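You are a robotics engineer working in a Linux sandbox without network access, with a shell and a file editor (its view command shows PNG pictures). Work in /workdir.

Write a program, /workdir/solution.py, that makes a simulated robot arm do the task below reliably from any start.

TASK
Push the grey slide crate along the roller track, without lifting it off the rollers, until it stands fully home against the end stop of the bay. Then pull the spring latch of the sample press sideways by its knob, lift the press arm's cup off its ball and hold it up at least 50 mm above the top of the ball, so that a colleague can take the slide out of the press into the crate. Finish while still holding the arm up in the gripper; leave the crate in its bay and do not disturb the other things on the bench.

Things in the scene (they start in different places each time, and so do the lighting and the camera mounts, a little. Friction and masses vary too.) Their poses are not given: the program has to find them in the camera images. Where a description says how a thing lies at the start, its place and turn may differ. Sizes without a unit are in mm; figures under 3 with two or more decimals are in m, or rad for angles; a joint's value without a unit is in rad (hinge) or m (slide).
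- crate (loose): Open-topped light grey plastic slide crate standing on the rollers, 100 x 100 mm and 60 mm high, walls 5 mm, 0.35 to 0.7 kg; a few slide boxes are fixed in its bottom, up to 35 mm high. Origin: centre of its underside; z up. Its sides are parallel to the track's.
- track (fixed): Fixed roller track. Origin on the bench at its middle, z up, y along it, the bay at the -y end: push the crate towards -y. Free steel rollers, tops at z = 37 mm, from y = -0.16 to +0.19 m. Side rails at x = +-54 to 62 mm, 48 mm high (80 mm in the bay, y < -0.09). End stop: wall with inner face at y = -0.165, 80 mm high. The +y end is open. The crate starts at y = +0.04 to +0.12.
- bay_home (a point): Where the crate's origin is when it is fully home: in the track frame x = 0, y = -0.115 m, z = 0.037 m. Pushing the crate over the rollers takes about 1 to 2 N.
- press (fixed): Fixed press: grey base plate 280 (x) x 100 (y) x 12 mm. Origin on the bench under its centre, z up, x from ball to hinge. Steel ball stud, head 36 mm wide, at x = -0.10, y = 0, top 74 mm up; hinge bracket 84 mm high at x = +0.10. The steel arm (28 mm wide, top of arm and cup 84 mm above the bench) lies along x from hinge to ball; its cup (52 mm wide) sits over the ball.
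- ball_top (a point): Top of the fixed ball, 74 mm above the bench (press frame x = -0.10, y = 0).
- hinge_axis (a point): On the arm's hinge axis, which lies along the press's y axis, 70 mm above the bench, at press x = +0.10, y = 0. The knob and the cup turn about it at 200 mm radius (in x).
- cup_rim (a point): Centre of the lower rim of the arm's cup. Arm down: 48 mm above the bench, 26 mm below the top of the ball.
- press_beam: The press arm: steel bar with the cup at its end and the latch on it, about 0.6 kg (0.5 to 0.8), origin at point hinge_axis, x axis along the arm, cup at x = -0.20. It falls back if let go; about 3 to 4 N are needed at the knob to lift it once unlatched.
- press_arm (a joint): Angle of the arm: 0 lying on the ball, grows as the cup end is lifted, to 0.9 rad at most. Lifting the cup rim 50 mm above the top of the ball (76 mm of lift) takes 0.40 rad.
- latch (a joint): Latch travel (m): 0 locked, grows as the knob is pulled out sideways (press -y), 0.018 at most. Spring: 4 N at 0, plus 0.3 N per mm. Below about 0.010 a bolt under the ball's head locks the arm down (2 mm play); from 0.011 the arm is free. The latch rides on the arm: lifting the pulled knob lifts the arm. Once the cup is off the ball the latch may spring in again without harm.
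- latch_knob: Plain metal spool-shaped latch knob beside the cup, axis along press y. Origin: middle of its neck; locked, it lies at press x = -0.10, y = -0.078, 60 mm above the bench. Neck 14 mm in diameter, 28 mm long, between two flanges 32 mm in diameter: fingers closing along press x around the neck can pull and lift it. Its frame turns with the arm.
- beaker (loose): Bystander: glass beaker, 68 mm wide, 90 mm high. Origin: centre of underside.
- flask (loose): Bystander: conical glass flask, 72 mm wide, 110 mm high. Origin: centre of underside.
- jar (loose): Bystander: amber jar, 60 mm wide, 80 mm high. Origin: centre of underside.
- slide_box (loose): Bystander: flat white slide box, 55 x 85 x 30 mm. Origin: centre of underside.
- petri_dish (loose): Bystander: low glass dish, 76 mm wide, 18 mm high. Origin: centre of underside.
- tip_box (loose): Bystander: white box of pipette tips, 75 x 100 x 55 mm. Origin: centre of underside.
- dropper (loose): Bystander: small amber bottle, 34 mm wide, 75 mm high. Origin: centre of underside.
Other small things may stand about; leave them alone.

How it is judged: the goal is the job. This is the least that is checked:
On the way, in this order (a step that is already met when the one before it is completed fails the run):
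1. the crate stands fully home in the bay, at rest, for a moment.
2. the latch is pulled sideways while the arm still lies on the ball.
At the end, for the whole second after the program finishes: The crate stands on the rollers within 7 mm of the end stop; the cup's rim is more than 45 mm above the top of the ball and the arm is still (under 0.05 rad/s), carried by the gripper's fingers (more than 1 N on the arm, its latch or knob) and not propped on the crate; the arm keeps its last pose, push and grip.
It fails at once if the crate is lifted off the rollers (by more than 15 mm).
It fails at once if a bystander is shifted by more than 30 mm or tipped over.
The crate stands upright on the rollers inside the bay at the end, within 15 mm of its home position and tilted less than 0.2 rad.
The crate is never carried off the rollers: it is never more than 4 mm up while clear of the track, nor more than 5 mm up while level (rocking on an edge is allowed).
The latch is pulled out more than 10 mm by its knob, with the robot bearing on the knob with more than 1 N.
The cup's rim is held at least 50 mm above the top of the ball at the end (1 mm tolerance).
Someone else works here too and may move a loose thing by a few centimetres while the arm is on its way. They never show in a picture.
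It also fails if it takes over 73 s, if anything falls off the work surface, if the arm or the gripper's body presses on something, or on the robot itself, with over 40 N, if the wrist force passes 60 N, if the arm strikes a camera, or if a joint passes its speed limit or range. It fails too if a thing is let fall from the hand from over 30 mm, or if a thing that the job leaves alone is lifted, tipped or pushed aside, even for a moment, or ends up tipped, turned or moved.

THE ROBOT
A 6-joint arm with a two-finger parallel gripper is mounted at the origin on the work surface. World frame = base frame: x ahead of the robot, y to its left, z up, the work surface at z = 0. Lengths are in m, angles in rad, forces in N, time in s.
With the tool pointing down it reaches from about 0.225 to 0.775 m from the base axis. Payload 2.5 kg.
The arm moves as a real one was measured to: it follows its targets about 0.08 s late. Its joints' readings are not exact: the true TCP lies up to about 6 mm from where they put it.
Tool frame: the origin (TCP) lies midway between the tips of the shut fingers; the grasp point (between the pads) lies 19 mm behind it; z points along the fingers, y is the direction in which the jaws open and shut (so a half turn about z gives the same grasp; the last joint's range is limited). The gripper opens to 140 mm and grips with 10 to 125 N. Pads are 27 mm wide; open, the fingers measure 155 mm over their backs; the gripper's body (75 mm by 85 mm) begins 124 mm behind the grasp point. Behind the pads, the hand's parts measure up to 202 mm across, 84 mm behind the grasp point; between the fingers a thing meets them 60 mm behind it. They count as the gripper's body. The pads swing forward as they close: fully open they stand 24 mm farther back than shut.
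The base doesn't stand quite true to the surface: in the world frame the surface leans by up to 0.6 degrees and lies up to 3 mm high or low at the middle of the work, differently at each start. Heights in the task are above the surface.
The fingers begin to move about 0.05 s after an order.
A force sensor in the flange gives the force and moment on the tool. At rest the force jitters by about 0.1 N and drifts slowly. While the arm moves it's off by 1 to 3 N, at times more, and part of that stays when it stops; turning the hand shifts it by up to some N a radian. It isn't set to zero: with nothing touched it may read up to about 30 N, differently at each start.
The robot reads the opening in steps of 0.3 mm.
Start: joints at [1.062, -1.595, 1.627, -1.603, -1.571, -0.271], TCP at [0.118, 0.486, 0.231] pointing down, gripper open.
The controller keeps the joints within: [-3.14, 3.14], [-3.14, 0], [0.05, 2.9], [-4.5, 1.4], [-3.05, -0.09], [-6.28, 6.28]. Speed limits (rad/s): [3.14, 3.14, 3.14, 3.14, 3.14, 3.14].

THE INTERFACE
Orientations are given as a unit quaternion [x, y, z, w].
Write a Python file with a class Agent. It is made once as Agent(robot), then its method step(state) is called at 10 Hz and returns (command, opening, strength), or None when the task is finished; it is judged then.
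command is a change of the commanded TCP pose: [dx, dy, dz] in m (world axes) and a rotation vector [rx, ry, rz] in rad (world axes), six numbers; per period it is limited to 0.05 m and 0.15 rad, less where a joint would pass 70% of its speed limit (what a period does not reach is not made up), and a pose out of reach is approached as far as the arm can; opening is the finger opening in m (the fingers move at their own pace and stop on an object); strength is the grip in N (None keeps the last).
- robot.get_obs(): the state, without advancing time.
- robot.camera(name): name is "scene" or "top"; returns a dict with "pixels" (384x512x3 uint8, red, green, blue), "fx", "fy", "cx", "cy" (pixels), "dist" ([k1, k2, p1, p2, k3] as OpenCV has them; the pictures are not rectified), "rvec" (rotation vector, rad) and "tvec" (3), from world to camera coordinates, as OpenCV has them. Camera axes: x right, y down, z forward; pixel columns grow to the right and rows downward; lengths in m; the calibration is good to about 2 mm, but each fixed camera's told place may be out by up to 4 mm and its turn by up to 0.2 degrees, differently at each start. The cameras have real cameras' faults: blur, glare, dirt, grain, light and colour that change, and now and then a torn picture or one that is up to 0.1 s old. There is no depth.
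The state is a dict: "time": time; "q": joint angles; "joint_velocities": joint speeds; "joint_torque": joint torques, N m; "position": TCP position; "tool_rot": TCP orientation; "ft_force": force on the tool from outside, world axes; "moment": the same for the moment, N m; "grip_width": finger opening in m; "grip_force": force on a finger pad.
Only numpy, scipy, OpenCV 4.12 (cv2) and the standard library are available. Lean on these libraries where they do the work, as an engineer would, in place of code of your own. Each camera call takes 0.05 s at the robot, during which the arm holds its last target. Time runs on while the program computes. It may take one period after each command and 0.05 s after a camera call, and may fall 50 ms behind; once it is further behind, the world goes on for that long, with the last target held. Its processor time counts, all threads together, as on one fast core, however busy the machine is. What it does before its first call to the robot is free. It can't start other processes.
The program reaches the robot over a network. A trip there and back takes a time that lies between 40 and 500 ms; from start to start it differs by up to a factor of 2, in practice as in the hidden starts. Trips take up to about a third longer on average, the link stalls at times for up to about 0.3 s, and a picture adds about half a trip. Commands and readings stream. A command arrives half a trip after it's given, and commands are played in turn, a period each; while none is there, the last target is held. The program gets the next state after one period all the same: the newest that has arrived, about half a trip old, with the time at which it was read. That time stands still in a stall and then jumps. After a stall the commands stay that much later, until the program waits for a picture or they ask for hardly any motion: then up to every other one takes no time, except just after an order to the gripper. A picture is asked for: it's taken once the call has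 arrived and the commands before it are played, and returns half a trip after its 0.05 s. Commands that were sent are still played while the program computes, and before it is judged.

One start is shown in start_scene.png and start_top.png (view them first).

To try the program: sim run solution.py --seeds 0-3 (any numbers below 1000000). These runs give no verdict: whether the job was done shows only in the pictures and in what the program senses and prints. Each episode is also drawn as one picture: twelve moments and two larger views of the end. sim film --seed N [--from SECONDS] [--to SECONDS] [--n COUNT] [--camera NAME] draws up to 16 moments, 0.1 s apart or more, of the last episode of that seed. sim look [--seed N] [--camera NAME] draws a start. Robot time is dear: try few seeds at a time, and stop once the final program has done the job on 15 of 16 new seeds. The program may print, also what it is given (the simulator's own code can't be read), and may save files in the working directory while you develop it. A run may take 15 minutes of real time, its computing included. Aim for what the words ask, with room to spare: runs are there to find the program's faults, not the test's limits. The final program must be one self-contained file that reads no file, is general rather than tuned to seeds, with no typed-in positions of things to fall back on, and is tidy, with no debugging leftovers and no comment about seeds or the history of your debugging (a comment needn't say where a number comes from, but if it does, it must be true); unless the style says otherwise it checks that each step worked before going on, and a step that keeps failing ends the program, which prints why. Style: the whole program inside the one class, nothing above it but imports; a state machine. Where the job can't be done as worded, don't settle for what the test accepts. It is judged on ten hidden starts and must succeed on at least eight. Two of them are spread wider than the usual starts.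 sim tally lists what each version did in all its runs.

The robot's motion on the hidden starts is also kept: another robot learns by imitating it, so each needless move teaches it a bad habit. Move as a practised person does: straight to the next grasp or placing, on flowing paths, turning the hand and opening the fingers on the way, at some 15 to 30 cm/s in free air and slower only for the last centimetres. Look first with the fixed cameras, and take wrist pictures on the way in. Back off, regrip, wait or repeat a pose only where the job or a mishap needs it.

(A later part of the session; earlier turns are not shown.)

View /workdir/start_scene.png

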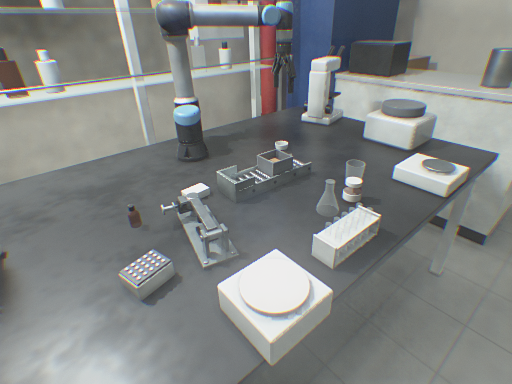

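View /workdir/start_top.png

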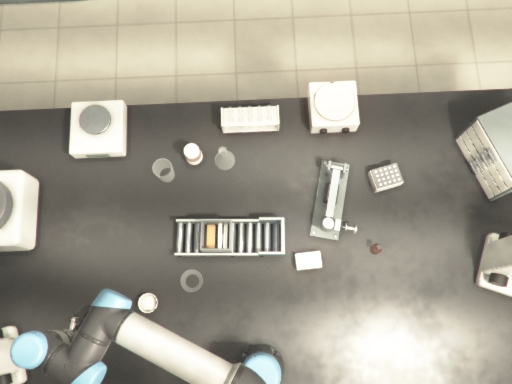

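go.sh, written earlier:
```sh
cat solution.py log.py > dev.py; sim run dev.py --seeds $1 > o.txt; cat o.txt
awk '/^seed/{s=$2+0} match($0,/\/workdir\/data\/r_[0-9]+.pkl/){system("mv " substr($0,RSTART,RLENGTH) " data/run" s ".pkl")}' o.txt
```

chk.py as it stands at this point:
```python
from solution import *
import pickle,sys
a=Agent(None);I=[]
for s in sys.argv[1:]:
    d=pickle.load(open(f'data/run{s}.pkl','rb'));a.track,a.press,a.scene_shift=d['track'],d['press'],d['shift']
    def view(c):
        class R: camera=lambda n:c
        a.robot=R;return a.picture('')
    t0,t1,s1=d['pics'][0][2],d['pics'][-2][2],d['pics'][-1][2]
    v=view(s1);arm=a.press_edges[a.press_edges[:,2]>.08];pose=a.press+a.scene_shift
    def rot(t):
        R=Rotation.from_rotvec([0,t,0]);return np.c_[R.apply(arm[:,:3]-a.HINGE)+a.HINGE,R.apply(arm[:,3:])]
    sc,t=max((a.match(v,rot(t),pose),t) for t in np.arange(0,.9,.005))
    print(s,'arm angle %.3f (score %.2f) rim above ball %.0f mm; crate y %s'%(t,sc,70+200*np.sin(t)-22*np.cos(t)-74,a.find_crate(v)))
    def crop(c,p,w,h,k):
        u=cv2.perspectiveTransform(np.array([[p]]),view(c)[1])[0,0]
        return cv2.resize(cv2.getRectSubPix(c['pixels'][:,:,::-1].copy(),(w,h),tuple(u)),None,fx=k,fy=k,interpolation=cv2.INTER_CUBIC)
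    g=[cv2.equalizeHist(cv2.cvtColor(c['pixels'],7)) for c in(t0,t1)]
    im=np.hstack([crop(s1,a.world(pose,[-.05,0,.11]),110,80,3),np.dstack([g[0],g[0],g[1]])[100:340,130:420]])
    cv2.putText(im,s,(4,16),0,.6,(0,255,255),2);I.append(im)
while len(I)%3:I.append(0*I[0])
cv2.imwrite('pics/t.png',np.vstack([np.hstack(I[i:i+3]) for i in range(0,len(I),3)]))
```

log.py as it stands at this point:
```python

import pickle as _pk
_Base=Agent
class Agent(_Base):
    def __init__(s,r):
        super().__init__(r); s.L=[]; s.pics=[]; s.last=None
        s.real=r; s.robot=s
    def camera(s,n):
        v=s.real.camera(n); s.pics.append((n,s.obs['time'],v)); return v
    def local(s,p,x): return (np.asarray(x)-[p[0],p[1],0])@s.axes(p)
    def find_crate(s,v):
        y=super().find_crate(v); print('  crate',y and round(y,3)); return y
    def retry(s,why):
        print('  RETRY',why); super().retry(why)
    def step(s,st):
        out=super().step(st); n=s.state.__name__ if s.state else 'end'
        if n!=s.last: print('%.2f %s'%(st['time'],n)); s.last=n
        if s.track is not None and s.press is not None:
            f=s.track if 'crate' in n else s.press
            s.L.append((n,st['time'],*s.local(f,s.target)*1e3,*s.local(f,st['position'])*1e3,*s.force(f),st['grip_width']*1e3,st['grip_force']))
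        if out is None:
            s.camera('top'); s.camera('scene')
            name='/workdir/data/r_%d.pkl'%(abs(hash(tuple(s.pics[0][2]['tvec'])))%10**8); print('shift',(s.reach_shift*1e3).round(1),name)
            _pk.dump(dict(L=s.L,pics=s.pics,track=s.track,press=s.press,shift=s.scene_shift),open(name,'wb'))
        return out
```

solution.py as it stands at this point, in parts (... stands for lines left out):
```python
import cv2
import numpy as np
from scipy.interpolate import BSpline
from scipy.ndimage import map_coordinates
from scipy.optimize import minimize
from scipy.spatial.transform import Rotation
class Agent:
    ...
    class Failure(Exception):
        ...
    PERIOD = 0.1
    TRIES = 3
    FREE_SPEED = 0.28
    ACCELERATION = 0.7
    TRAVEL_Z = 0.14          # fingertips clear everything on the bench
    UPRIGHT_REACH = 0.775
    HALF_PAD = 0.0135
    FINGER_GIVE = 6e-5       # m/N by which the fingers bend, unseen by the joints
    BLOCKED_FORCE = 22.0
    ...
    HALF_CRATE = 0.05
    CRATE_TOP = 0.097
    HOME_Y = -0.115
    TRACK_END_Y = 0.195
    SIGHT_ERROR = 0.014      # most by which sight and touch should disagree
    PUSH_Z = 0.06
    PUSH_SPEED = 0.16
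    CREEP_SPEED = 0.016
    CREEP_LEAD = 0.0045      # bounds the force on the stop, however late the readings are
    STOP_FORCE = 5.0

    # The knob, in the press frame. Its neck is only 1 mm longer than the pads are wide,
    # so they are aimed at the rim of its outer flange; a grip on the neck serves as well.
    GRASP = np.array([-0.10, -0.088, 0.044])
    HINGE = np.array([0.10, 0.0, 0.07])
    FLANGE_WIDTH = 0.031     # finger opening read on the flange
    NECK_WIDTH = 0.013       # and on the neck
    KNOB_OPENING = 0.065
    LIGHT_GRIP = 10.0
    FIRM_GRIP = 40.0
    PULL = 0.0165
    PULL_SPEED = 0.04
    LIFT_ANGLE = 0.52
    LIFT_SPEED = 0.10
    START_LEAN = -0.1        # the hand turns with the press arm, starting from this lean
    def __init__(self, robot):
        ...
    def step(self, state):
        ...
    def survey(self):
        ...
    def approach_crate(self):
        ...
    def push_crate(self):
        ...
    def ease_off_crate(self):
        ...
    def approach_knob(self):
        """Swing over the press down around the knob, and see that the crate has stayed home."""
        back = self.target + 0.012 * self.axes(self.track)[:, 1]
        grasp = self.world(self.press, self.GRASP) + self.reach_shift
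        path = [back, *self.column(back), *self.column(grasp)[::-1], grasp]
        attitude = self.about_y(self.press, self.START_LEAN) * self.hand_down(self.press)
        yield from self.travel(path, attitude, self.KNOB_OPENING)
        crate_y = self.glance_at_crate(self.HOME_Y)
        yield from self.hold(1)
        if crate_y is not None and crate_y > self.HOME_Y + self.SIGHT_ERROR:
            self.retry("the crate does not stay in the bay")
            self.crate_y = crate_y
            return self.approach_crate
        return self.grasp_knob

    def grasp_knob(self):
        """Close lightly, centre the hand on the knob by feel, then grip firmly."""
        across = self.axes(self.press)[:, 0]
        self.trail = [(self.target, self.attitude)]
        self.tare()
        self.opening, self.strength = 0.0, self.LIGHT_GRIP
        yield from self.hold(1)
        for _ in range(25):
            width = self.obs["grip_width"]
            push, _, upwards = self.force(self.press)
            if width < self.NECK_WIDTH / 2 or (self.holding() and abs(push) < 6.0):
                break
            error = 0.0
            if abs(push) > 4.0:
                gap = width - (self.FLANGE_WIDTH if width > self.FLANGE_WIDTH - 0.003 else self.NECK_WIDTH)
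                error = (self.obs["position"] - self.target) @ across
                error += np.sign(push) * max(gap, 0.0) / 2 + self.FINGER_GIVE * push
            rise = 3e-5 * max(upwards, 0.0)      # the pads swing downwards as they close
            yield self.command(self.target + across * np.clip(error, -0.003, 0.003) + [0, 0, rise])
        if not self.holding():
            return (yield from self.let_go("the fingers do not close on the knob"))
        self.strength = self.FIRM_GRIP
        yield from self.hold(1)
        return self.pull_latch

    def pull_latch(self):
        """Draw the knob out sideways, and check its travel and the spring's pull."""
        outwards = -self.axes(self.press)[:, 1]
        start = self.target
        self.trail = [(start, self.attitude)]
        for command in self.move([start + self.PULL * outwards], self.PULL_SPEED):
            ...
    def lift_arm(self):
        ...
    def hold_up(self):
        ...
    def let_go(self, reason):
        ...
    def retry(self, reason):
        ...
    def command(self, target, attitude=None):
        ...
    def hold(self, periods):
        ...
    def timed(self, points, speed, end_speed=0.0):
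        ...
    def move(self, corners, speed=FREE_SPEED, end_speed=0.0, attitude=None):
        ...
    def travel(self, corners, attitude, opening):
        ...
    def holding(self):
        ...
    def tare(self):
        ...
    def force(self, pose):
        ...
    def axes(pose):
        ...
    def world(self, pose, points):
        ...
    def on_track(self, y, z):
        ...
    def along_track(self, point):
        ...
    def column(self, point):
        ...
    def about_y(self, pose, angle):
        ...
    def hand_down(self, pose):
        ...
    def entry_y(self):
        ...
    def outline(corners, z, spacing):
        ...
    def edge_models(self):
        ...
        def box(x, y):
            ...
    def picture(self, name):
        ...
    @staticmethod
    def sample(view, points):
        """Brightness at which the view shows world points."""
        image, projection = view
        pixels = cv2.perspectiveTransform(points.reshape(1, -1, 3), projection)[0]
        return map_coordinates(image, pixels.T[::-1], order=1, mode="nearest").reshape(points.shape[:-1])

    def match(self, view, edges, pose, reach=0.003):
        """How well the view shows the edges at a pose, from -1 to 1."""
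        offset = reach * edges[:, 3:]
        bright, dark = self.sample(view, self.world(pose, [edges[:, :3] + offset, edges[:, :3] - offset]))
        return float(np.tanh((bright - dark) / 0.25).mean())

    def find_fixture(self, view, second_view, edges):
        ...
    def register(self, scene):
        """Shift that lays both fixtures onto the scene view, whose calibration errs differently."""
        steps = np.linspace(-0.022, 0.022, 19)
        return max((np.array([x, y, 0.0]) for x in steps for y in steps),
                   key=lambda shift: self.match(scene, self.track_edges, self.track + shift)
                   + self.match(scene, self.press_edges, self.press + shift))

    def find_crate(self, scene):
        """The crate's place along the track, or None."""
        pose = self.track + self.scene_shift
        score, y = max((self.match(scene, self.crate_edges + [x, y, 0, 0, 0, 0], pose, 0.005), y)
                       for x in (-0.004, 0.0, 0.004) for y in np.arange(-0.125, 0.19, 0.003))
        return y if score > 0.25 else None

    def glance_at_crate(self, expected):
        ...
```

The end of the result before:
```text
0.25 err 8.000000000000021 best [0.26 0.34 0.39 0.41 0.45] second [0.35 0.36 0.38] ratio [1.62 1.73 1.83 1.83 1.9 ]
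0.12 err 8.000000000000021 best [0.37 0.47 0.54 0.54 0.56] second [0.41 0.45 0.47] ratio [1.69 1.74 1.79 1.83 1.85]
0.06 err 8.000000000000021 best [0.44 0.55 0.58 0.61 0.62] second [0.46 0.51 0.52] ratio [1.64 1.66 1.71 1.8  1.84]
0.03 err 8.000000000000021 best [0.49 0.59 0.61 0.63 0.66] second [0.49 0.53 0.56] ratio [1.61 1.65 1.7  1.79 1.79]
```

```bash
cd /workdir; cat > ed.py <<'E'
s=open('solution.py').read()
def R(a,b):
    global s
    assert s.count(a)==1,a
    s=s.replace(a,b)
R("pose, reach=0.003):","pose, reach=0.003, contrast=0.25):")
R("(bright - dark) / 0.25","(bright - dark) / contrast")
R("crate_y > self.HOME_Y + self.SIGHT_ERROR:","crate_y > self.HOME_Y + self.CRATE_MOVED:")
R("    PUSH_Z =","    CRATE_MOVED = 0.016      # least shift of the crate that the scene view can vouch for\n    PUSH_Z =")
s=s[:s.index("    def find_crate(")]+'''    def find_crate(self, scene, expected=np.inf):
        """The crate's place along the track, or None if the best match is neither distinct nor expected."""
        pose = self.track + self.scene_shift
        places = np.arange(-0.125, 0.19, 0.003)
        scores = np.array([[self.match(scene, self.crate_edges + [x, y, 0, 0, 0, 0], pose, 0.005, 0.1)
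                            for x in (-0.008, -0.004, 0.0, 0.004)] for y in places]).max(axis=1)
        best = places[scores.argmax()]
        distinct = scores.max() > 1.25 * scores[np.abs(places - best) > self.CRATE_MOVED].max()
        if scores.max() > 0.15 and (distinct or abs(best - expected) < self.CRATE_MOVED):
            return best
        return None

    def glance_at_crate(self, expected):
        """The crate's present place, or None. An unexpected place must be seen twice running."""
        for _ in range(self.TRIES):
            seen = self.find_crate(self.picture("scene"), expected)
            if seen is None or abs(seen - expected) < self.CRATE_MOVED:
                return seen
            expected = seen
        return None
'''
open('solution.py','w').write(s)
E
python3 ed.py; sed -i 's/def find_crate(s,v)/def find_crate(s,*v)/; s/find_crate(v)/find_crate(*v)/' log.py
cat > sm.py <<'E'
import pickle,sys,numpy as np
for s in sys.argv[1:]:
    L=pickle.load(open(f'data/run{s}.pkl','rb'))['L'];N=np.array([r[0] for r in L]);A=np.array([r[1:] for r in L])
    if 'lift_arm' not in N: print(s,'no lift');continue
    g,p,l=(A[N==k] for k in('grasp_knob','pull_latch','lift_arm'))
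    print(s,'xcorr %.1f'%(p[0,1]-g[0,1]),'pull %.1f'%(p[0,5]-l[5,5]),'Fpull',p[-1,7:10].round(1),'liftFmax',abs(l[3:,7:10]).max(0).round(1),'endF',A[-1,7:10].round(1),'w %.1f %.1f'%(p[-1,10],A[-1,10]))
E
sh go.sh 4 >/dev/null; grep -E "^seed.*ran|peaks|crate [-0N]|RETRY|Stop|Done" o.txt; sh go.sh 100-107 >/dev/null; grep -E "^seed [0-9]+:|peaks|crate [-0N]|RETRY|Stop|Done|shift" o.txt | sed 's/peaks (.*)://; s#/workdir.*##' | tr -s ' \n' ' ' | sed 's/seed/\nseed/g'; echo; python3 chk.py 4 $(seq 100 107); python3 sm.py 4 $(seq 100 107)
```

View /workdir/pics/t.png

```text
seed 4: ran (14.78 s, 0.46 s of it while the program computed)
  peaks (forces smoothed over 0.04 s; joint_speed as a share of its limit): {'wrist_N': 25.28, 'joint_speed': 0.27}
      crate 0.073
      crate 0.073
      crate -0.107
    Done: the crate is home and the press arm is held up.

seed 100: ran (14.22 s, 0.48 s of it while the program computed) {'wrist_N': 20.82, 'joint_speed': 0.26} crate 0.091 crate 0.091 crate -0.11 Done: the crate is home and the press arm is held up. shift [0.9 8.2 0. ] 
seed 101: ran (14.8 s, 0.48 s of it while the program computed) {'wrist_N': 23.16, 'joint_speed': 0.29} crate 0.106 crate 0.106 crate -0.116 Done: the crate is home and the press arm is held up. shift [-0. 1.3 0. ] 
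seed 102: ran (14.79 s, 0.48 s of it while the program computed) {'wrist_N': 22.63, 'joint_speed': 0.29} crate 0.082 crate 0.082 crate -0.113 Done: the crate is home and the press arm is held up. shift [-0.1 -2.8 -0. ] 
seed 103: ran (14.79 s, 0.47 s of it while the program computed) {'wrist_N': 26.61, 'joint_speed': 0.3} crate 0.043 crate 0.043 crate -0.116 Done: the crate is home and the press arm is held up. shift [ 0.8 -9.6 -0. ] 
seed 104: ran (13.67 s, 0.47 s of it while the program computed) {'wrist_N': 19.9, 'joint_speed': 0.27} crate 0.097 crate 0.097 crate -0.113 Done: the crate is home and the press arm is held up. shift [0.2 2.7 0. ] 
seed 105: ran (14.53 s, 0.45 s of it while the program computed) {'wrist_N': 15.92, 'joint_speed': 0.23} crate 0.064 crate 0.064 crate -0.11 Done: the crate is home and the press arm is held up. shift [-0. -6.3 -0. ] 
seed 106: ran (14.47 s, 0.43 s of it while the program computed) {'wrist_N': 20.61, 'joint_speed': 0.27} crate 0.058 crate 0.058 crate -0.113 Done: the crate is home and the press arm is held up. shift [0. 2.3 0. ] 
seed 107: ran (13.28 s, 0.47 s of it while the program computed) {'wrist_N': 25.46, 'joint_speed': 0.27} crate 0.046 crate 0.043 crate -0.11 Done: the crate is home and the press arm is held up. shift [-0.4 7.2 0. ] 
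4 arm angle 0.535 (score 0.89) rim above ball 79 mm; crate y -0.10999999999999999
100 arm angle 0.520 (score 0.79) rim above ball 76 mm; crate y -0.10999999999999999
101 arm angle 0.525 (score 0.77) rim above ball 77 mm; crate y -0.11599999999999999
102 arm angle 0.510 (score 0.95) rim above ball 74 mm; crate y -0.10999999999999999
103 arm angle 0.530 (score 0.45) rim above ball 78 mm; crate y -0.11599999999999999
104 arm angle 0.510 (score 0.86) rim above ball 74 mm; crate y -0.11299999999999999
105 arm angle 0.530 (score 0.94) rim above ball 78 mm; crate y -0.10999999999999999
106 arm angle 0.490 (score 0.97) rim above ball 71 mm; crate y -0.11299999999999999
107 arm angle 0.530 (score 0.95) rim above ball 78 mm; crate y -0.10999999999999999
4 xcorr 8.8 pull 14.9 Fpull [-4.3  8.  16. ] liftFmax [6.9 9.3 1.9] endF [-6.7  8.5  1.6] w 29.2 29.2
100 xcorr 7.3 pull 15.0 Fpull [-5.6  8.2 17. ] liftFmax [2.9 9.5 4.1] endF [ 0.5  8.4 -3.7] w 28.9 28.9
101 xcorr 3.9 pull 15.0 Fpull [-4.9  6.6 10.8] liftFmax [7.8 9.6 2.5] endF [-7.9  8.8 -0.2] w 28.9 28.9
102 xcorr 1.2 pull 15.3 Fpull [-2.6  7.3  5.7] liftFmax [2.5 9.4 4.5] endF [ 2.1  8.6 -5.2] w 28.6 28.6
103 xcorr 2.9 pull 15.0 Fpull [-2.2  7.7  8. ] liftFmax [1.9 9.4 4.1] endF [ 0.8  8.9 -5.3] w 28.9 28.6
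104 xcorr 8.9 pull 14.8 Fpull [-3.9  6.3 15.8] liftFmax [3.4 9.4 5.1] endF [ 2.6  8.6 -5.3] w 28.4 28.4
105 xcorr -1.4 pull 15.0 Fpull [-3.2  6.9  4.1] liftFmax [7.2 9.3 4.4] endF [-7.3  8.4 -1.3] w 29.2 29.2
106 xcorr 6.0 pull 15.0 Fpull [-3.7  7.7 13.1] liftFmax [ 3.1 10.   4.5] endF [ 0.7  9.1 -2.7] w 28.9 28.9
107 xcorr 5.4 pull 15.0 Fpull [-4.3  6.9 13.7] liftFmax [ 4.  10.   4.6] endF [-2.6  8.6 -2.5] w 28.9 28.9
```

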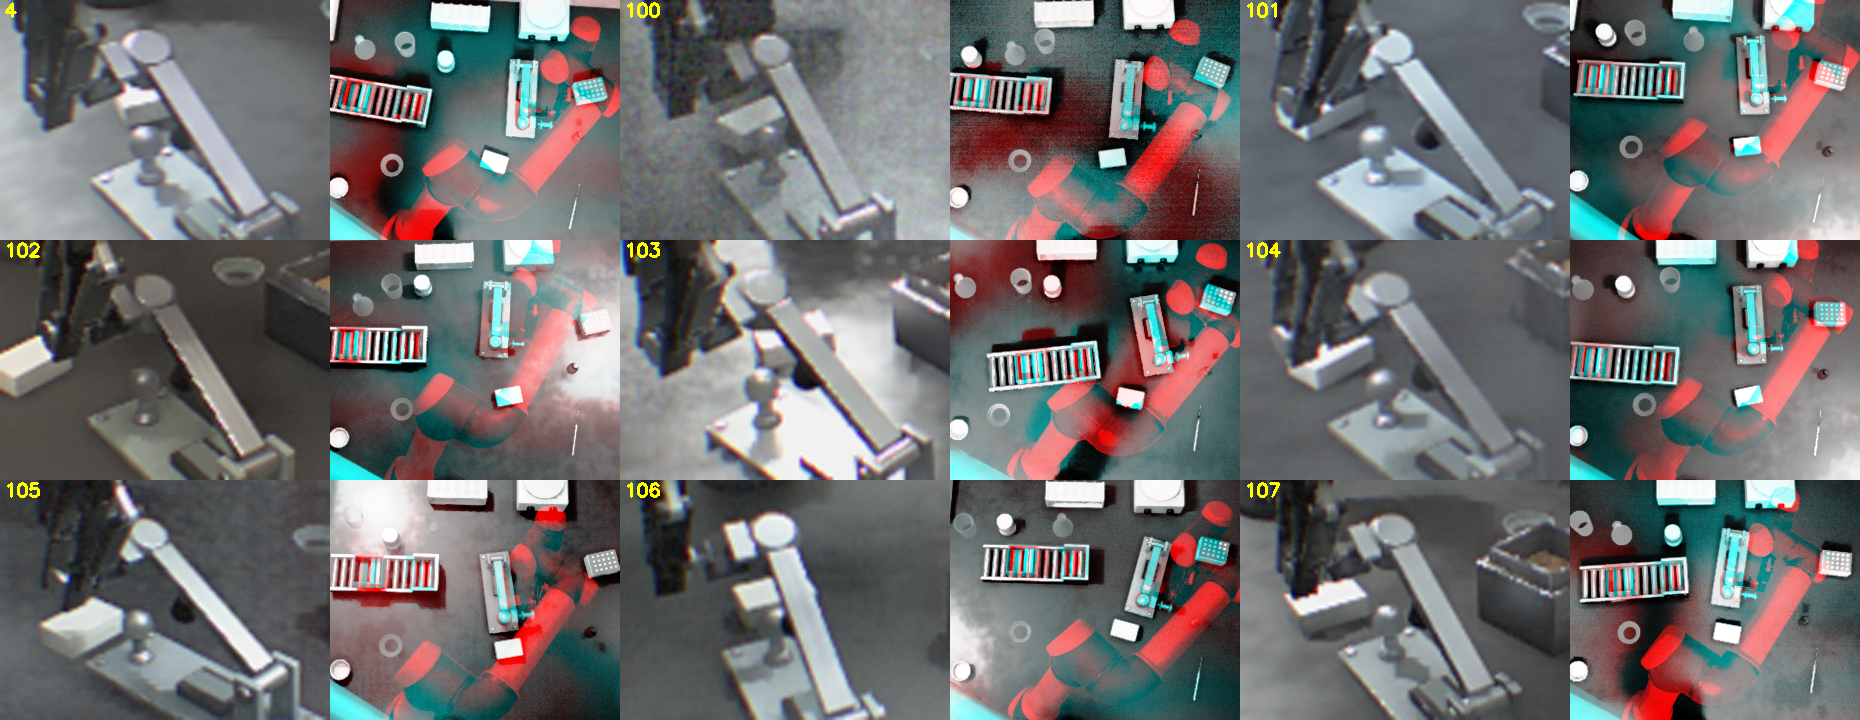

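```bash
cd /workdir; python3 - <<'E'
s=open('solution.py').read()
def R(a,b):
    global s
    assert s.count(a)==1,a
    s=s.replace(a,b)
R("GRASP = np.array([-0.10, -0.088, 0.044])","GRASP = np.array([-0.097, -0.088, 0.044])     # fingertips of the leaning hand")
R("KNOB_OPENING = 0.065","KNOB_OPENING = 0.068")
R("across = self.axes(self.press)[:, 0]","across = self.attitude.apply([0.0, 1.0, 0.0])")
open('solution.py','w').write(s)
E
sed -n 1,330p solution.py; sh go.sh 104 | grep -E "peaks|RETRY|Done|Stop"; python3 sm.py 104
```

```text
import cv2
import numpy as np
from scipy.interpolate import BSpline
from scipy.ndimage import map_coordinates
from scipy.optimize import minimize
from scipy.spatial.transform import Rotation


class Agent:
    """Pushes the crate home, then unlatches the press and holds its arm up.

    A state machine: each state is a generator that yields one command per period
    and returns the next state. A fixture's pose is (x, y, yaw) on the bench.
    """

    class Failure(Exception):
        """A step could not be done; the message says why."""

    PERIOD = 0.1
    TRIES = 3
    FREE_SPEED = 0.28
    ACCELERATION = 0.7
    TRAVEL_Z = 0.14          # fingertips clear everything on the bench
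    UPRIGHT_REACH = 0.775
    HALF_PAD = 0.0135
    FINGER_GIVE = 6e-5       # m/N by which the fingers bend, unseen by the joints
    BLOCKED_FORCE = 22.0

    # The crate, in the track frame.
    HALF_CRATE = 0.05
    CRATE_TOP = 0.097
    HOME_Y = -0.115
    TRACK_END_Y = 0.195
    SIGHT_ERROR = 0.014      # most by which sight and touch should disagree
    CRATE_MOVED = 0.016      # least shift of the crate that the scene view can vouch for
    PUSH_Z = 0.06
    PUSH_SPEED = 0.16
    CREEP_SPEED = 0.016
    CREEP_LEAD = 0.0045      # bounds the force on the stop, however late the readings are
    STOP_FORCE = 5.0

    # The knob, in the press frame. Its neck is only 1 mm longer than the pads are wide,
    # so they are aimed at the rim of its outer flange; a grip on the neck serves as well.
    GRASP = np.array([-0.097, -0.088, 0.044])     # fingertips of the leaning hand
    HINGE = np.array([0.10, 0.0, 0.07])
    FLANGE_WIDTH = 0.031     # finger opening read on the flange
    NECK_WIDTH = 0.013       # and on the neck
    KNOB_OPENING = 0.068
    LIGHT_GRIP = 10.0
    FIRM_GRIP = 40.0
    PULL = 0.0165
    PULL_SPEED = 0.04
    LIFT_ANGLE = 0.52
    LIFT_SPEED = 0.10
    START_LEAN = -0.1        # the hand turns with the press arm, starting from this lean

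    def __init__(self, robot):
        cv2.setNumThreads(1)
        self.robot = robot
        self.track_edges, self.crate_edges, self.press_edges = self.edge_models()
        self.obs = None
        self.target = None               # commanded TCP position
        self.attitude = None             # commanded TCP orientation
        self.opening, self.strength = 0.14, self.FIRM_GRIP
        self.track = self.press = self.crate_y = None
        self.scene_shift = None          # scene camera's view of a pose minus the top camera's
        self.reach_shift = np.zeros(3)   # where the arm finds a place minus where it was seen
        self.force_zero = np.zeros(3)
        self.trail = []                  # poses since the knob was gripped, for the way back
        self.attempts = {}
        self.state = self.survey()

    def step(self, state):
        self.obs = state
        if self.target is None:
            self.target = np.array(state["position"], float)
            self.attitude = Rotation.from_quat(state["tool_rot"])
        while self.state is not None:
            try:
                return next(self.state)
            except StopIteration as finished:
                self.state = finished.value() if finished.value else None
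            except self.Failure as failure:
                print(f"Stopped: {failure}")
                self.state = None
        return None

    # ---------------------------------------------------------------- states

    def survey(self):
        """Find the fixtures in the top view and the crate in the scene view."""
        top, scene, second_top = map(self.picture, ("top", "scene", "top"))
        self.track = self.find_fixture(top, second_top, self.track_edges)
        self.press = self.find_fixture(top, second_top, self.press_edges)
        if self.track is not None and self.press is not None:
            self.scene_shift = self.register(scene)
            self.crate_y = self.find_crate(scene)
            if self.crate_y is not None:
                return self.approach_crate
        self.retry("the track, press and crate could not all be found in the pictures")
        yield from self.hold(2)
        return self.survey

    def approach_crate(self):
        """Go above the gap behind the crate and glance at it: it may have been moved."""
        hover = self.on_track(self.entry_y(), self.TRAVEL_Z)
        if self.target[2] < self.CRATE_TOP:
            path = [*self.column(self.target), hover]
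        else:
            path = [hover + [0, 0, 0.6 * (self.target[2] - hover[2])], hover]
        # Leaning the hand back extends the reach to a distant track.
        lean = np.clip(4.0 * (np.hypot(*hover[:2]) - self.UPRIGHT_REACH), 0.0, 0.3)
        attitude = self.about_y(self.track, -lean) * self.hand_down(self.track)
        yield from self.travel(path, attitude, opening=0.0)
        while (crate_y := self.glance_at_crate(self.crate_y)) is None:
            self.retry("the crate is no longer seen on the track")
            yield from self.hold(1)
        self.crate_y = crate_y
        return self.push_crate

    def push_crate(self):
        """Drop in behind the crate and roll it along until the end stop is felt."""
        entry = self.entry_y()
        home = self.HOME_Y + self.HALF_CRATE + self.HALF_PAD
        near = home + self.SIGHT_ERROR
        path = [self.on_track(entry, self.PUSH_Z + 0.03), self.on_track(entry, self.PUSH_Z),
                self.on_track(max(entry - 0.04, (entry + near) / 2), self.PUSH_Z),
                self.on_track(near, self.PUSH_Z)]
        if abs(self.along_track(self.target) - entry) > 0.007:
            path.insert(0, self.on_track(entry, self.TRAVEL_Z - 0.005))
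        self.tare()
        readings = []
        for command in self.move(path, self.PUSH_SPEED, end_speed=self.CREEP_SPEED):
            yield command
            readings.append(self.obs["ft_force"])
            if np.linalg.norm(self.force(self.track)) > self.BLOCKED_FORCE:
                return self.ease_off_crate
        self.force_zero = np.median(readings[-10:], axis=0)

        deadline = self.obs["time"] + 6.0
        while self.force(self.track)[1] < self.STOP_FORCE:
            reached = self.along_track(self.obs["position"])
            if reached < home - 2 * self.SIGHT_ERROR or self.obs["time"] > deadline:
                return self.ease_off_crate
            limit = min(near - 0.006, reached - self.CREEP_LEAD)
            y = max(limit, self.along_track(self.target) - self.CREEP_SPEED * self.PERIOD)
            yield self.command(self.on_track(y, self.PUSH_Z))
        shift = self.along_track(self.obs["position"]) + self.FINGER_GIVE * self.force(self.track)[1] - home
        if shift > 1.5 * self.SIGHT_ERROR:
            return self.ease_off_crate
        self.reach_shift = shift * self.axes(self.track)[:, 1]
        return self.approach_knob

    def ease_off_crate(self):
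        """After a push that did not end at the stop: take the load off and start again."""
        yield from self.move([self.obs["position"] + self.axes(self.track) @ [0, 0.01, 0.005]])
        self.retry("the crate could not be pushed up to the end stop")
        return self.approach_crate

    def approach_knob(self):
        """Swing over the press down around the knob, and see that the crate has stayed home."""
        back = self.target + 0.012 * self.axes(self.track)[:, 1]
        grasp = self.world(self.press, self.GRASP) + self.reach_shift
        path = [back, *self.column(back), *self.column(grasp)[::-1], grasp]
        attitude = self.about_y(self.press, self.START_LEAN) * self.hand_down(self.press)
        yield from self.travel(path, attitude, self.KNOB_OPENING)
        crate_y = self.glance_at_crate(self.HOME_Y)
        yield from self.hold(1)
        if crate_y is not None and crate_y > self.HOME_Y + self.CRATE_MOVED:
            self.retry("the crate does not stay in the bay")
            self.crate_y = crate_y
            return self.approach_crate
        return self.grasp_knob

    def grasp_knob(self):
        """Close lightly, centre the hand on the knob by feel, then grip firmly."""
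        across = self.attitude.apply([0.0, 1.0, 0.0])
        self.trail = [(self.target, self.attitude)]
        self.tare()
        self.opening, self.strength = 0.0, self.LIGHT_GRIP
        yield from self.hold(1)
        for _ in range(25):
            width = self.obs["grip_width"]
            push, _, upwards = self.force(self.press)
            if width < self.NECK_WIDTH / 2 or (self.holding() and abs(push) < 6.0):
                break
            error = 0.0
            if abs(push) > 4.0:
                gap = width - (self.FLANGE_WIDTH if width > self.FLANGE_WIDTH - 0.003 else self.NECK_WIDTH)
                error = (self.obs["position"] - self.target) @ across
                error += np.sign(push) * max(gap, 0.0) / 2 + self.FINGER_GIVE * push
            rise = 3e-5 * max(upwards, 0.0)      # the pads swing downwards as they close
            yield self.command(self.target + across * np.clip(error, -0.003, 0.003) + [0, 0, rise])
        if not self.holding():
            return (yield from self.let_go("the fingers do not close on the knob"))
        self.strength = self.FIRM_GRIP
        yield from self.hold(1)
        return self.pull_latch

    def pull_latch(self):
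        """Draw the knob out sideways, and check its travel and the spring's pull."""
        outwards = -self.axes(self.press)[:, 1]
        start = self.target
        self.trail = [(start, self.attitude)]
        for command in self.move([start + self.PULL * outwards], self.PULL_SPEED):
            yield command
            self.trail.append((self.target, self.attitude))
            if self.force(self.press)[1] > self.BLOCKED_FORCE:
                return (yield from self.let_go("the latch is stuck"))
        for _ in range(12):
            travel = (self.obs["position"] - start) @ outwards
            if travel > 0.012 and self.holding() and self.force(self.press)[1] > 3.0:
                return self.lift_arm
            yield from self.hold(1)
        return (yield from self.let_go("the latch does not come out with the hand"))

    def lift_arm(self):
        """Carry the knob round the hinge, turning the hand with it and yielding along the arm."""
        pivot = self.target + self.axes(self.press) @ ((self.HINGE - self.GRASP) * [1, 0, 1])
        spoke, attitude = self.target - pivot, self.attitude
        radius = np.linalg.norm(spoke)
        arc = self.timed(np.linspace([0.0], [radius * self.LIFT_ANGLE], 100), self.LIFT_SPEED)
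        give = 0.0
        for angle in arc[:, 0] / radius:
            turn = self.about_y(self.press, angle)
            arm_axes = turn.as_matrix() @ self.axes(self.press)
            lengthwise, _, upwards = (self.obs["ft_force"] - self.force_zero) @ arm_axes
            if not self.holding():
                return (yield from self.let_go("the knob slips out of the fingers"))
            if upwards < -self.BLOCKED_FORCE:
                return (yield from self.let_go("the press arm does not come up"))
            give += 2.5e-5 * (lengthwise - np.clip(lengthwise, -3.0, 3.0))
            yield self.command(pivot + turn.apply(spoke) + give * arm_axes[:, 0], turn * attitude)
            self.trail.append((self.target, self.attitude))
        return self.hold_up

    def hold_up(self):
        """Finish once the hand is at rest at the top with the knob still in it."""
        for _ in range(20):
            yield from self.hold(1)
            arrived = np.linalg.norm(self.obs["position"] - self.target) < 0.005
            if arrived and self.holding() and np.abs(self.obs["joint_velocities"]).max() < 0.02:
                print("Done: the crate is home and the press arm is held up.")
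                return None
        return (yield from self.let_go("the press arm is not held still at its height"))

    def let_go(self, reason):
        """After a mishap at the knob: lay the arm back the way it came, open, and try again."""
        if not self.holding():
            self.opening = self.KNOB_OPENING
            yield from self.hold(4)
        for pose in reversed(self.trail):
            yield self.command(*pose)
        yield from self.hold(2)
        self.opening = self.KNOB_OPENING
        yield from self.hold(6)
        self.retry(reason)
        return self.grasp_knob

    def retry(self, reason):
        """Count a failed attempt, and give up when there have been too many."""
        self.attempts[reason] = self.attempts.get(reason, 0) + 1
        if self.attempts[reason] >= self.TRIES:
            raise self.Failure(reason)

    # ---------------------------------------------------------------- motion and force

    def command(self, target, attitude=None):
        """The command that takes the commanded pose to the given one."""
        attitude = self.attitude if attitude is None else attitude
        change = np.r_[target - self.target, (attitude * self.attitude.inv()).as_rotvec()]
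        self.target, self.attitude = np.array(target), attitude
        return change, self.opening, self.strength

    def hold(self, periods):
        for _ in range(periods):
            yield self.command(self.target)

    def timed(self, points, speed, end_speed=0.0):
        """Resample a dense path to one point per period, within the speed and acceleration."""
        distance = np.r_[0, np.cumsum(np.linalg.norm(np.diff(points, axis=0), axis=1))]
        tangent = np.gradient(points, distance, axis=0)
        curvature = np.linalg.norm(np.gradient(tangent, distance, axis=0), axis=1)
        squared = np.minimum(speed ** 2, 1.5 * self.ACCELERATION / (curvature + 1e-9))
        squared[[0, -1]] = 0.0, end_speed ** 2
        ramps = 2 * self.ACCELERATION * np.abs(distance[:, None] - distance)
        speeds = np.sqrt((squared + ramps).min(axis=1))
        times = np.r_[0, np.cumsum(2 * np.diff(distance) / (speeds[1:] + speeds[:-1]))]
        ticks = np.linspace(0, times[-1], int(np.ceil(times[-1] / self.PERIOD)) + 1)[1:]
        return np.column_stack([np.interp(ticks, times, column) for column in points.T])

    def move(self, corners, speed=FREE_SPEED, end_speed=0.0, attitude=None):
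        """Follow a path with rounded corners, turning the hand on the way."""
        control = np.vstack([self.target, *corners])
        degree = min(2, len(corners))
        knots = np.r_[[0] * degree, np.linspace(0, 1, len(control) - degree + 1), [1] * degree]
        points = self.timed(BSpline(knots, control, degree)(np.linspace(0, 1, 200)), speed, end_speed)
        start = self.attitude
        turn = np.zeros(3) if attitude is None else (attitude * start.inv()).as_rotvec()
        for index, point in enumerate(points, 1):
            share = np.sin(np.pi / 2 * min(1.0, 1.25 * index / len(points))) ** 2
            yield self.command(point, Rotation.from_rotvec(share * turn) * start)

    def travel(self, corners, attitude, opening):
        """Move through free air, setting the fingers once they are above the fixtures."""
        for command in self.move(corners, attitude=attitude):
            yield command
            if self.target[2] > self.CRATE_TOP:
                self.opening = opening

    def holding(self):
        """Whether the fingers squeeze something as thick as the knob."""
        fits = self.NECK_WIDTH - 0.005 < self.obs["grip_width"] < self.FLANGE_WIDTH + 0.003
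        return fits and self.obs["grip_force"] > 5.0

    def tare(self):
        self.force_zero = np.array(self.obs["ft_force"])

    def force(self, pose):
        """Force on the tool since the last tare, in a fixture's axes."""
        return (self.obs["ft_force"] - self.force_zero) @ self.axes(pose)

    # ---------------------------------------------------------------- geometry

    @staticmethod
    def axes(pose):
        return cv2.Rodrigues(np.array([0.0, 0.0, pose[2]]))[0]

    def world(self, pose, points):
        return np.asarray(points) @ self.axes(pose).T + [pose[0], pose[1], 0.0]
  peaks (forces smoothed over 0.04 s; joint_speed as a share of its limit): {'wrist_N': 20.6, 'joint_speed': 0.27}
    Done: the crate is home and the press arm is held up.
104 xcorr 6.0 pull 14.9 Fpull [-2.6  8.2  9.7] liftFmax [3.5 9.5 5. ] endF [ 2.   8.3 -5.1] w 28.4 28.4
```

```bash
cd /workdir; sim run solution.py --seeds 2000-2007 > f1.txt; grep -v drawn f1.txt | sed 's/peaks (.*)://' | tr -s ' \n' ' ' | sed 's/seed/\nseed/g'
cat > mo.py <<'E'
import re,sys,cv2,numpy as np
I=[]
for s,p in re.findall(r'seed (\d+) drawn, picture: (\S+)',open(sys.argv[1]).read()):
    m=cv2.imread(p);im=np.hstack([m[790:1040,100:500],m[790:1040,700:1100]]);cv2.putText(im,s,(4,18),0,.6,(0,255,255),2);I.append(im)
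print(len(I))
if len(I)%2:I.append(0*I[0])
cv2.imwrite('pics/t.png',cv2.resize(np.vstack([np.hstack(I[i:i+2]) for i in range(0,len(I),2)]),None,fx=1.2,fy=1.2,interpolation=cv2.INTER_CUBIC))
E
echo; python3 mo.py f1.txt
```

View /workdir/pics/t.png

```text

seed 2000: ran (13.66 s, 0.46 s of it while the program computed) {'wrist_N': 21.49, 'joint_speed': 0.25} printed: Done: the crate is home and the press arm is held up. 
seed 2001: ran (14.22 s, 0.45 s of it while the program computed) {'wrist_N': 19.11, 'joint_speed': 0.25} printed: Done: the crate is home and the press arm is held up. 
seed 2002: ran (13.77 s, 0.46 s of it while the program computed) {'wrist_N': 20.53, 'joint_speed': 0.31} printed: Done: the crate is home and the press arm is held up. 
seed 2003: ran (13.75 s, 0.45 s of it while the program computed) {'wrist_N': 20.47, 'joint_speed': 0.26} printed: Done: the crate is home and the press arm is held up. 
seed 2004: ran (13.34 s, 0.48 s of it while the program computed) {'wrist_N': 23.51, 'joint_speed': 0.27} printed: Done: the crate is home and the press arm is held up. 
seed 2005: ran (13.46 s, 0.48 s of it while the program computed) {'wrist_N': 13.24, 'joint_speed': 0.27} printed: Done: the crate is home and the press arm is held up. 
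seed 2006: ran (13.9 s, 0.49 s of it while the program computed) {'wrist_N': 21.73, 'joint_speed': 0.27} printed: Done: the crate is home and the press arm is held up. 
seed 2007: ran (13.66 s, 0.47 s of it while the program computed) {'wrist_N': 20.39, 'joint_speed': 0.27} printed: Done: the crate is home and the press arm is held up. 8 run 
8
```

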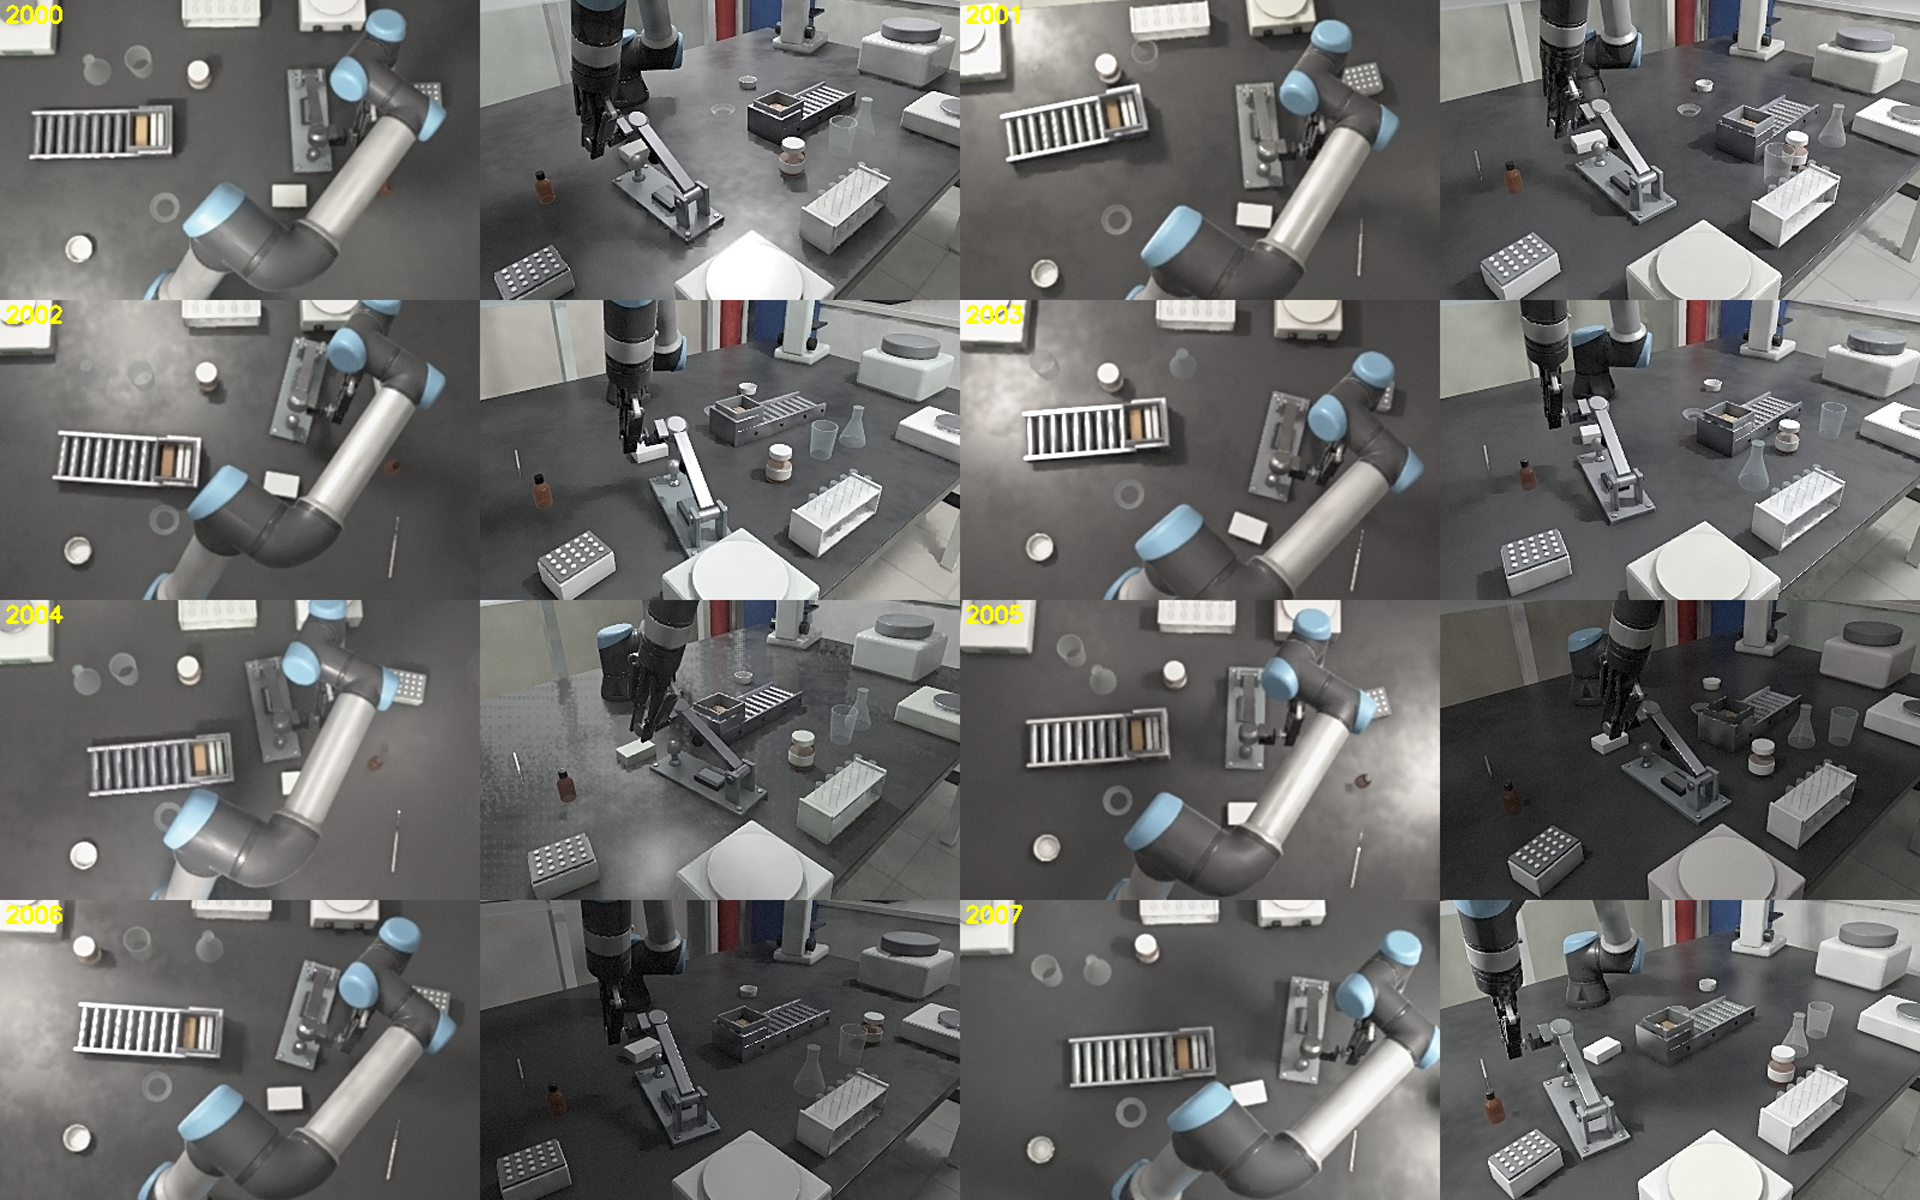

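```bash
cd /workdir; sim run solution.py --seeds 2008-2015 > f2.txt; grep -v drawn f2.txt | sed 's/peaks (.*)://' | tr -s ' \n' ' ' | sed 's/seed/\nseed/g'; echo; python3 mo.py f2.txt; sim tally
```

View /workdir/pics/t.png

```text

seed 2008: ran (14.33 s, 0.44 s of it while the program computed) {'wrist_N': 20.5, 'joint_speed': 0.25} printed: Done: the crate is home and the press arm is held up. 
seed 2009: ran (15.37 s, 0.47 s of it while the program computed) {'wrist_N': 20.79, 'joint_speed': 0.29} printed: Done: the crate is home and the press arm is held up. 
seed 2010: ran (14.8 s, 0.49 s of it while the program computed) {'wrist_N': 20.78, 'joint_speed': 0.26} printed: Done: the crate is home and the press arm is held up. 
seed 2011: ran (13.51 s, 0.46 s of it while the program computed) {'wrist_N': 18.7, 'joint_speed': 0.25} printed: Done: the crate is home and the press arm is held up. 
seed 2012: ran (13.76 s, 0.48 s of it while the program computed) {'wrist_N': 25.98, 'joint_speed': 0.26} printed: Done: the crate is home and the press arm is held up. 
seed 2013: ran (13.78 s, 0.48 s of it while the program computed) {'wrist_N': 24.8, 'joint_speed': 0.27} printed: Done: the crate is home and the press arm is held up. 
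seed 2014: ran (14.02 s, 0.47 s of it while the program computed) {'wrist_N': 18.48, 'joint_speed': 0.25} printed: Done: the crate is home and the press arm is held up. 
seed 2015: ran (13.16 s, 0.47 s of it while the program computed) {'wrist_N': 22.28, 'joint_speed': 0.25} printed: Done: the crate is home and the press arm is held up. 8 run 
8
version 1, cap.py: 4 runs, on seeds 0-3; peak wrist force 0 N, highest fall 0 mm, largest shift of a thing to be left alone 0 mm
version 2, cap.py: 10 runs, on seeds 4-13; peak wrist force 0 N, highest fall 0 mm, largest shift of a thing to be left alone 0 mm
version 3, dev.py: 1 runs, on seeds 0; peak wrist force 26 N, highest fall 0 mm, largest shift of a thing to be left alone 0 mm
version 4, dev.py: 3 runs, on seeds 0-2; peak wrist force 21 N, highest fall 0 mm, largest shift of a thing to be left alone 0 mm
version 5, fault.py: 1 runs, on seeds 3; peak wrist force 18 N, highest fall 0 mm, largest shift of a thing to be left alone 0 mm
version 6, dev.py: 4 runs, on seeds 4-7; peak wrist force 27 N, highest fall 0 mm, largest shift of a thing to be left alone 0 mm
version 7, dev.py: 9 runs, on seeds 4,100-107; peak wrist force 27 N, highest fall 0 mm, largest shift of a thing to be left alone 0 mm
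version 8, dev.py: 1 runs, on seeds 104; peak wrist force 21 N, highest fall 0 mm, largest shift of a thing to be left alone 0 mm
version 9, solution.py as it stands: 16 runs, on seeds 2000-2015; peak wrist force 26 N, highest fall 0 mm, largest shift of a thing to be left alone 0 mm
```

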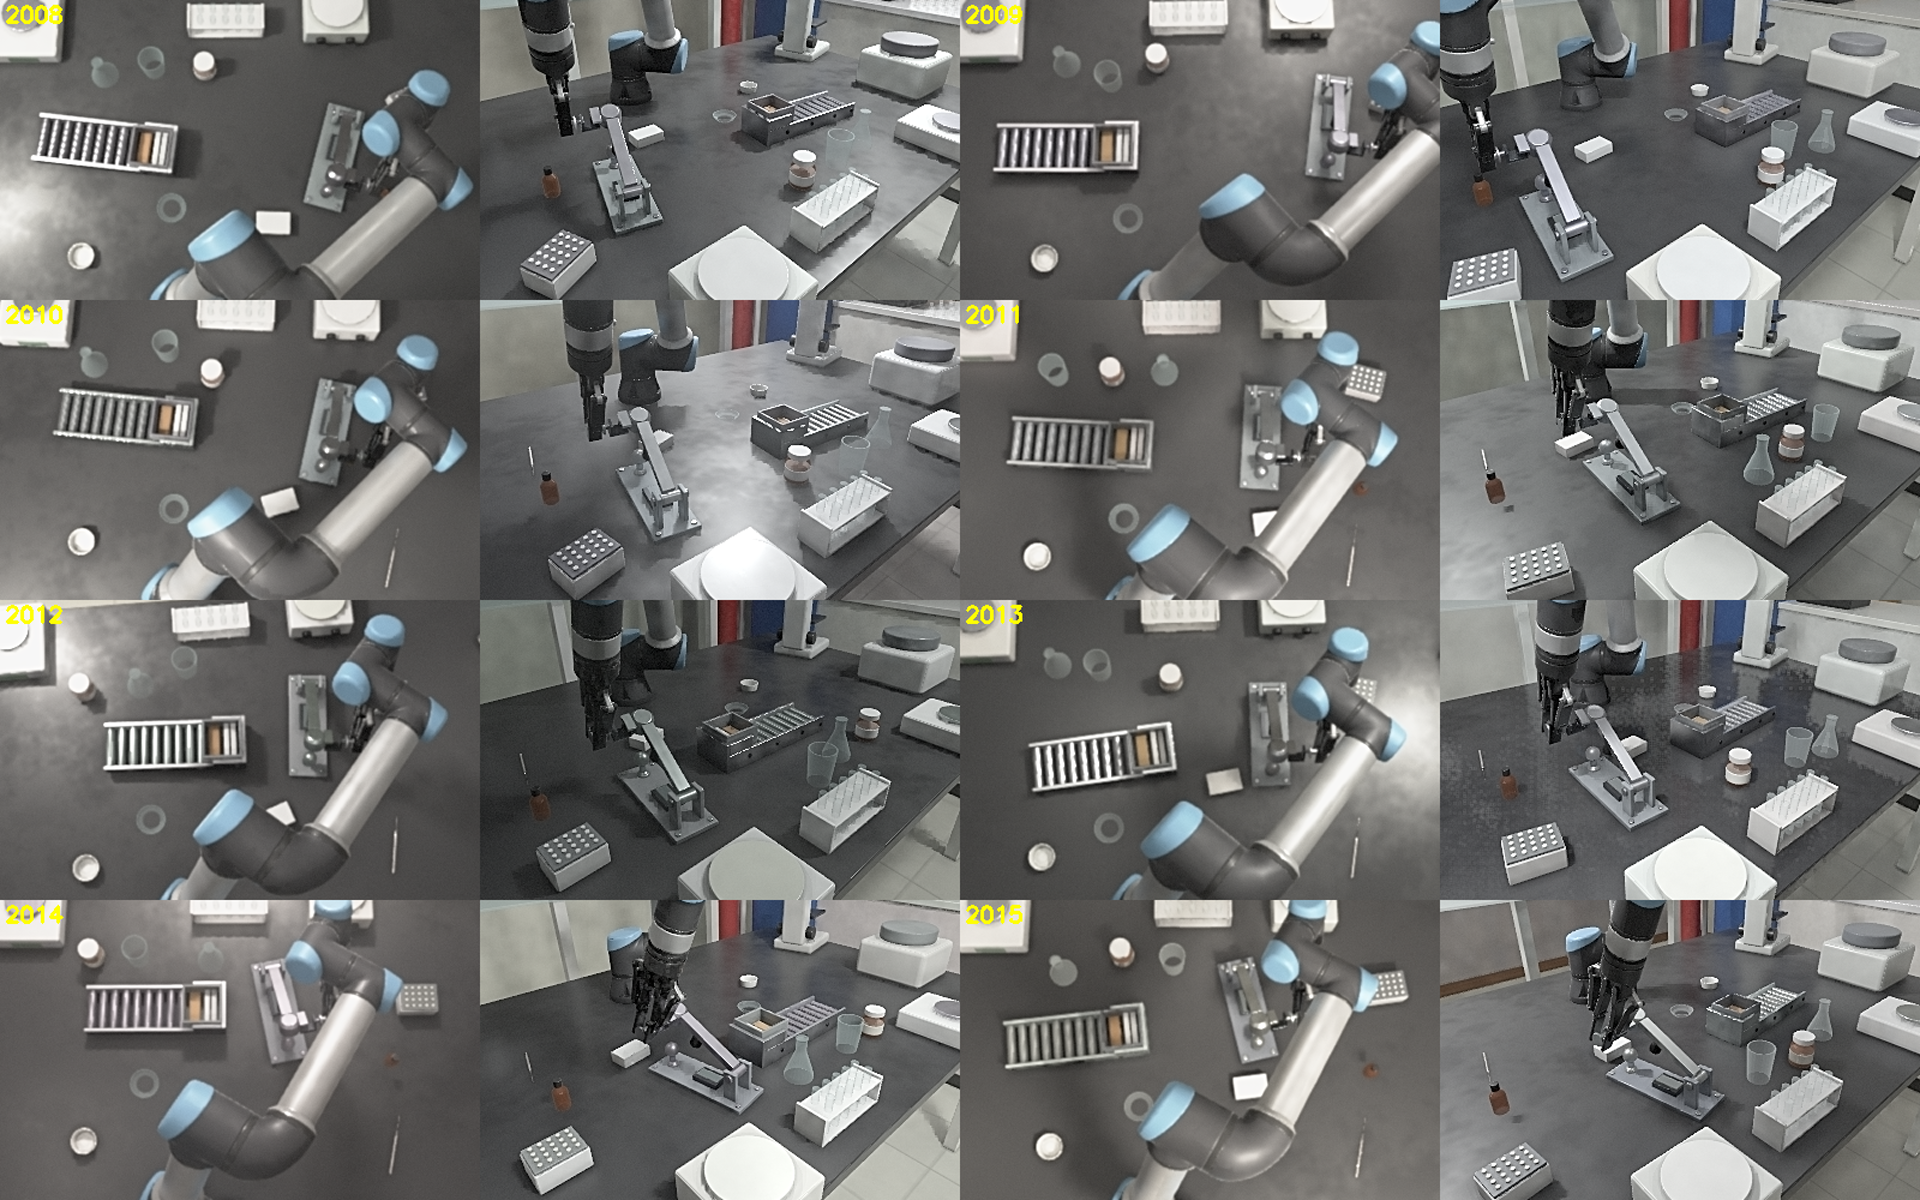

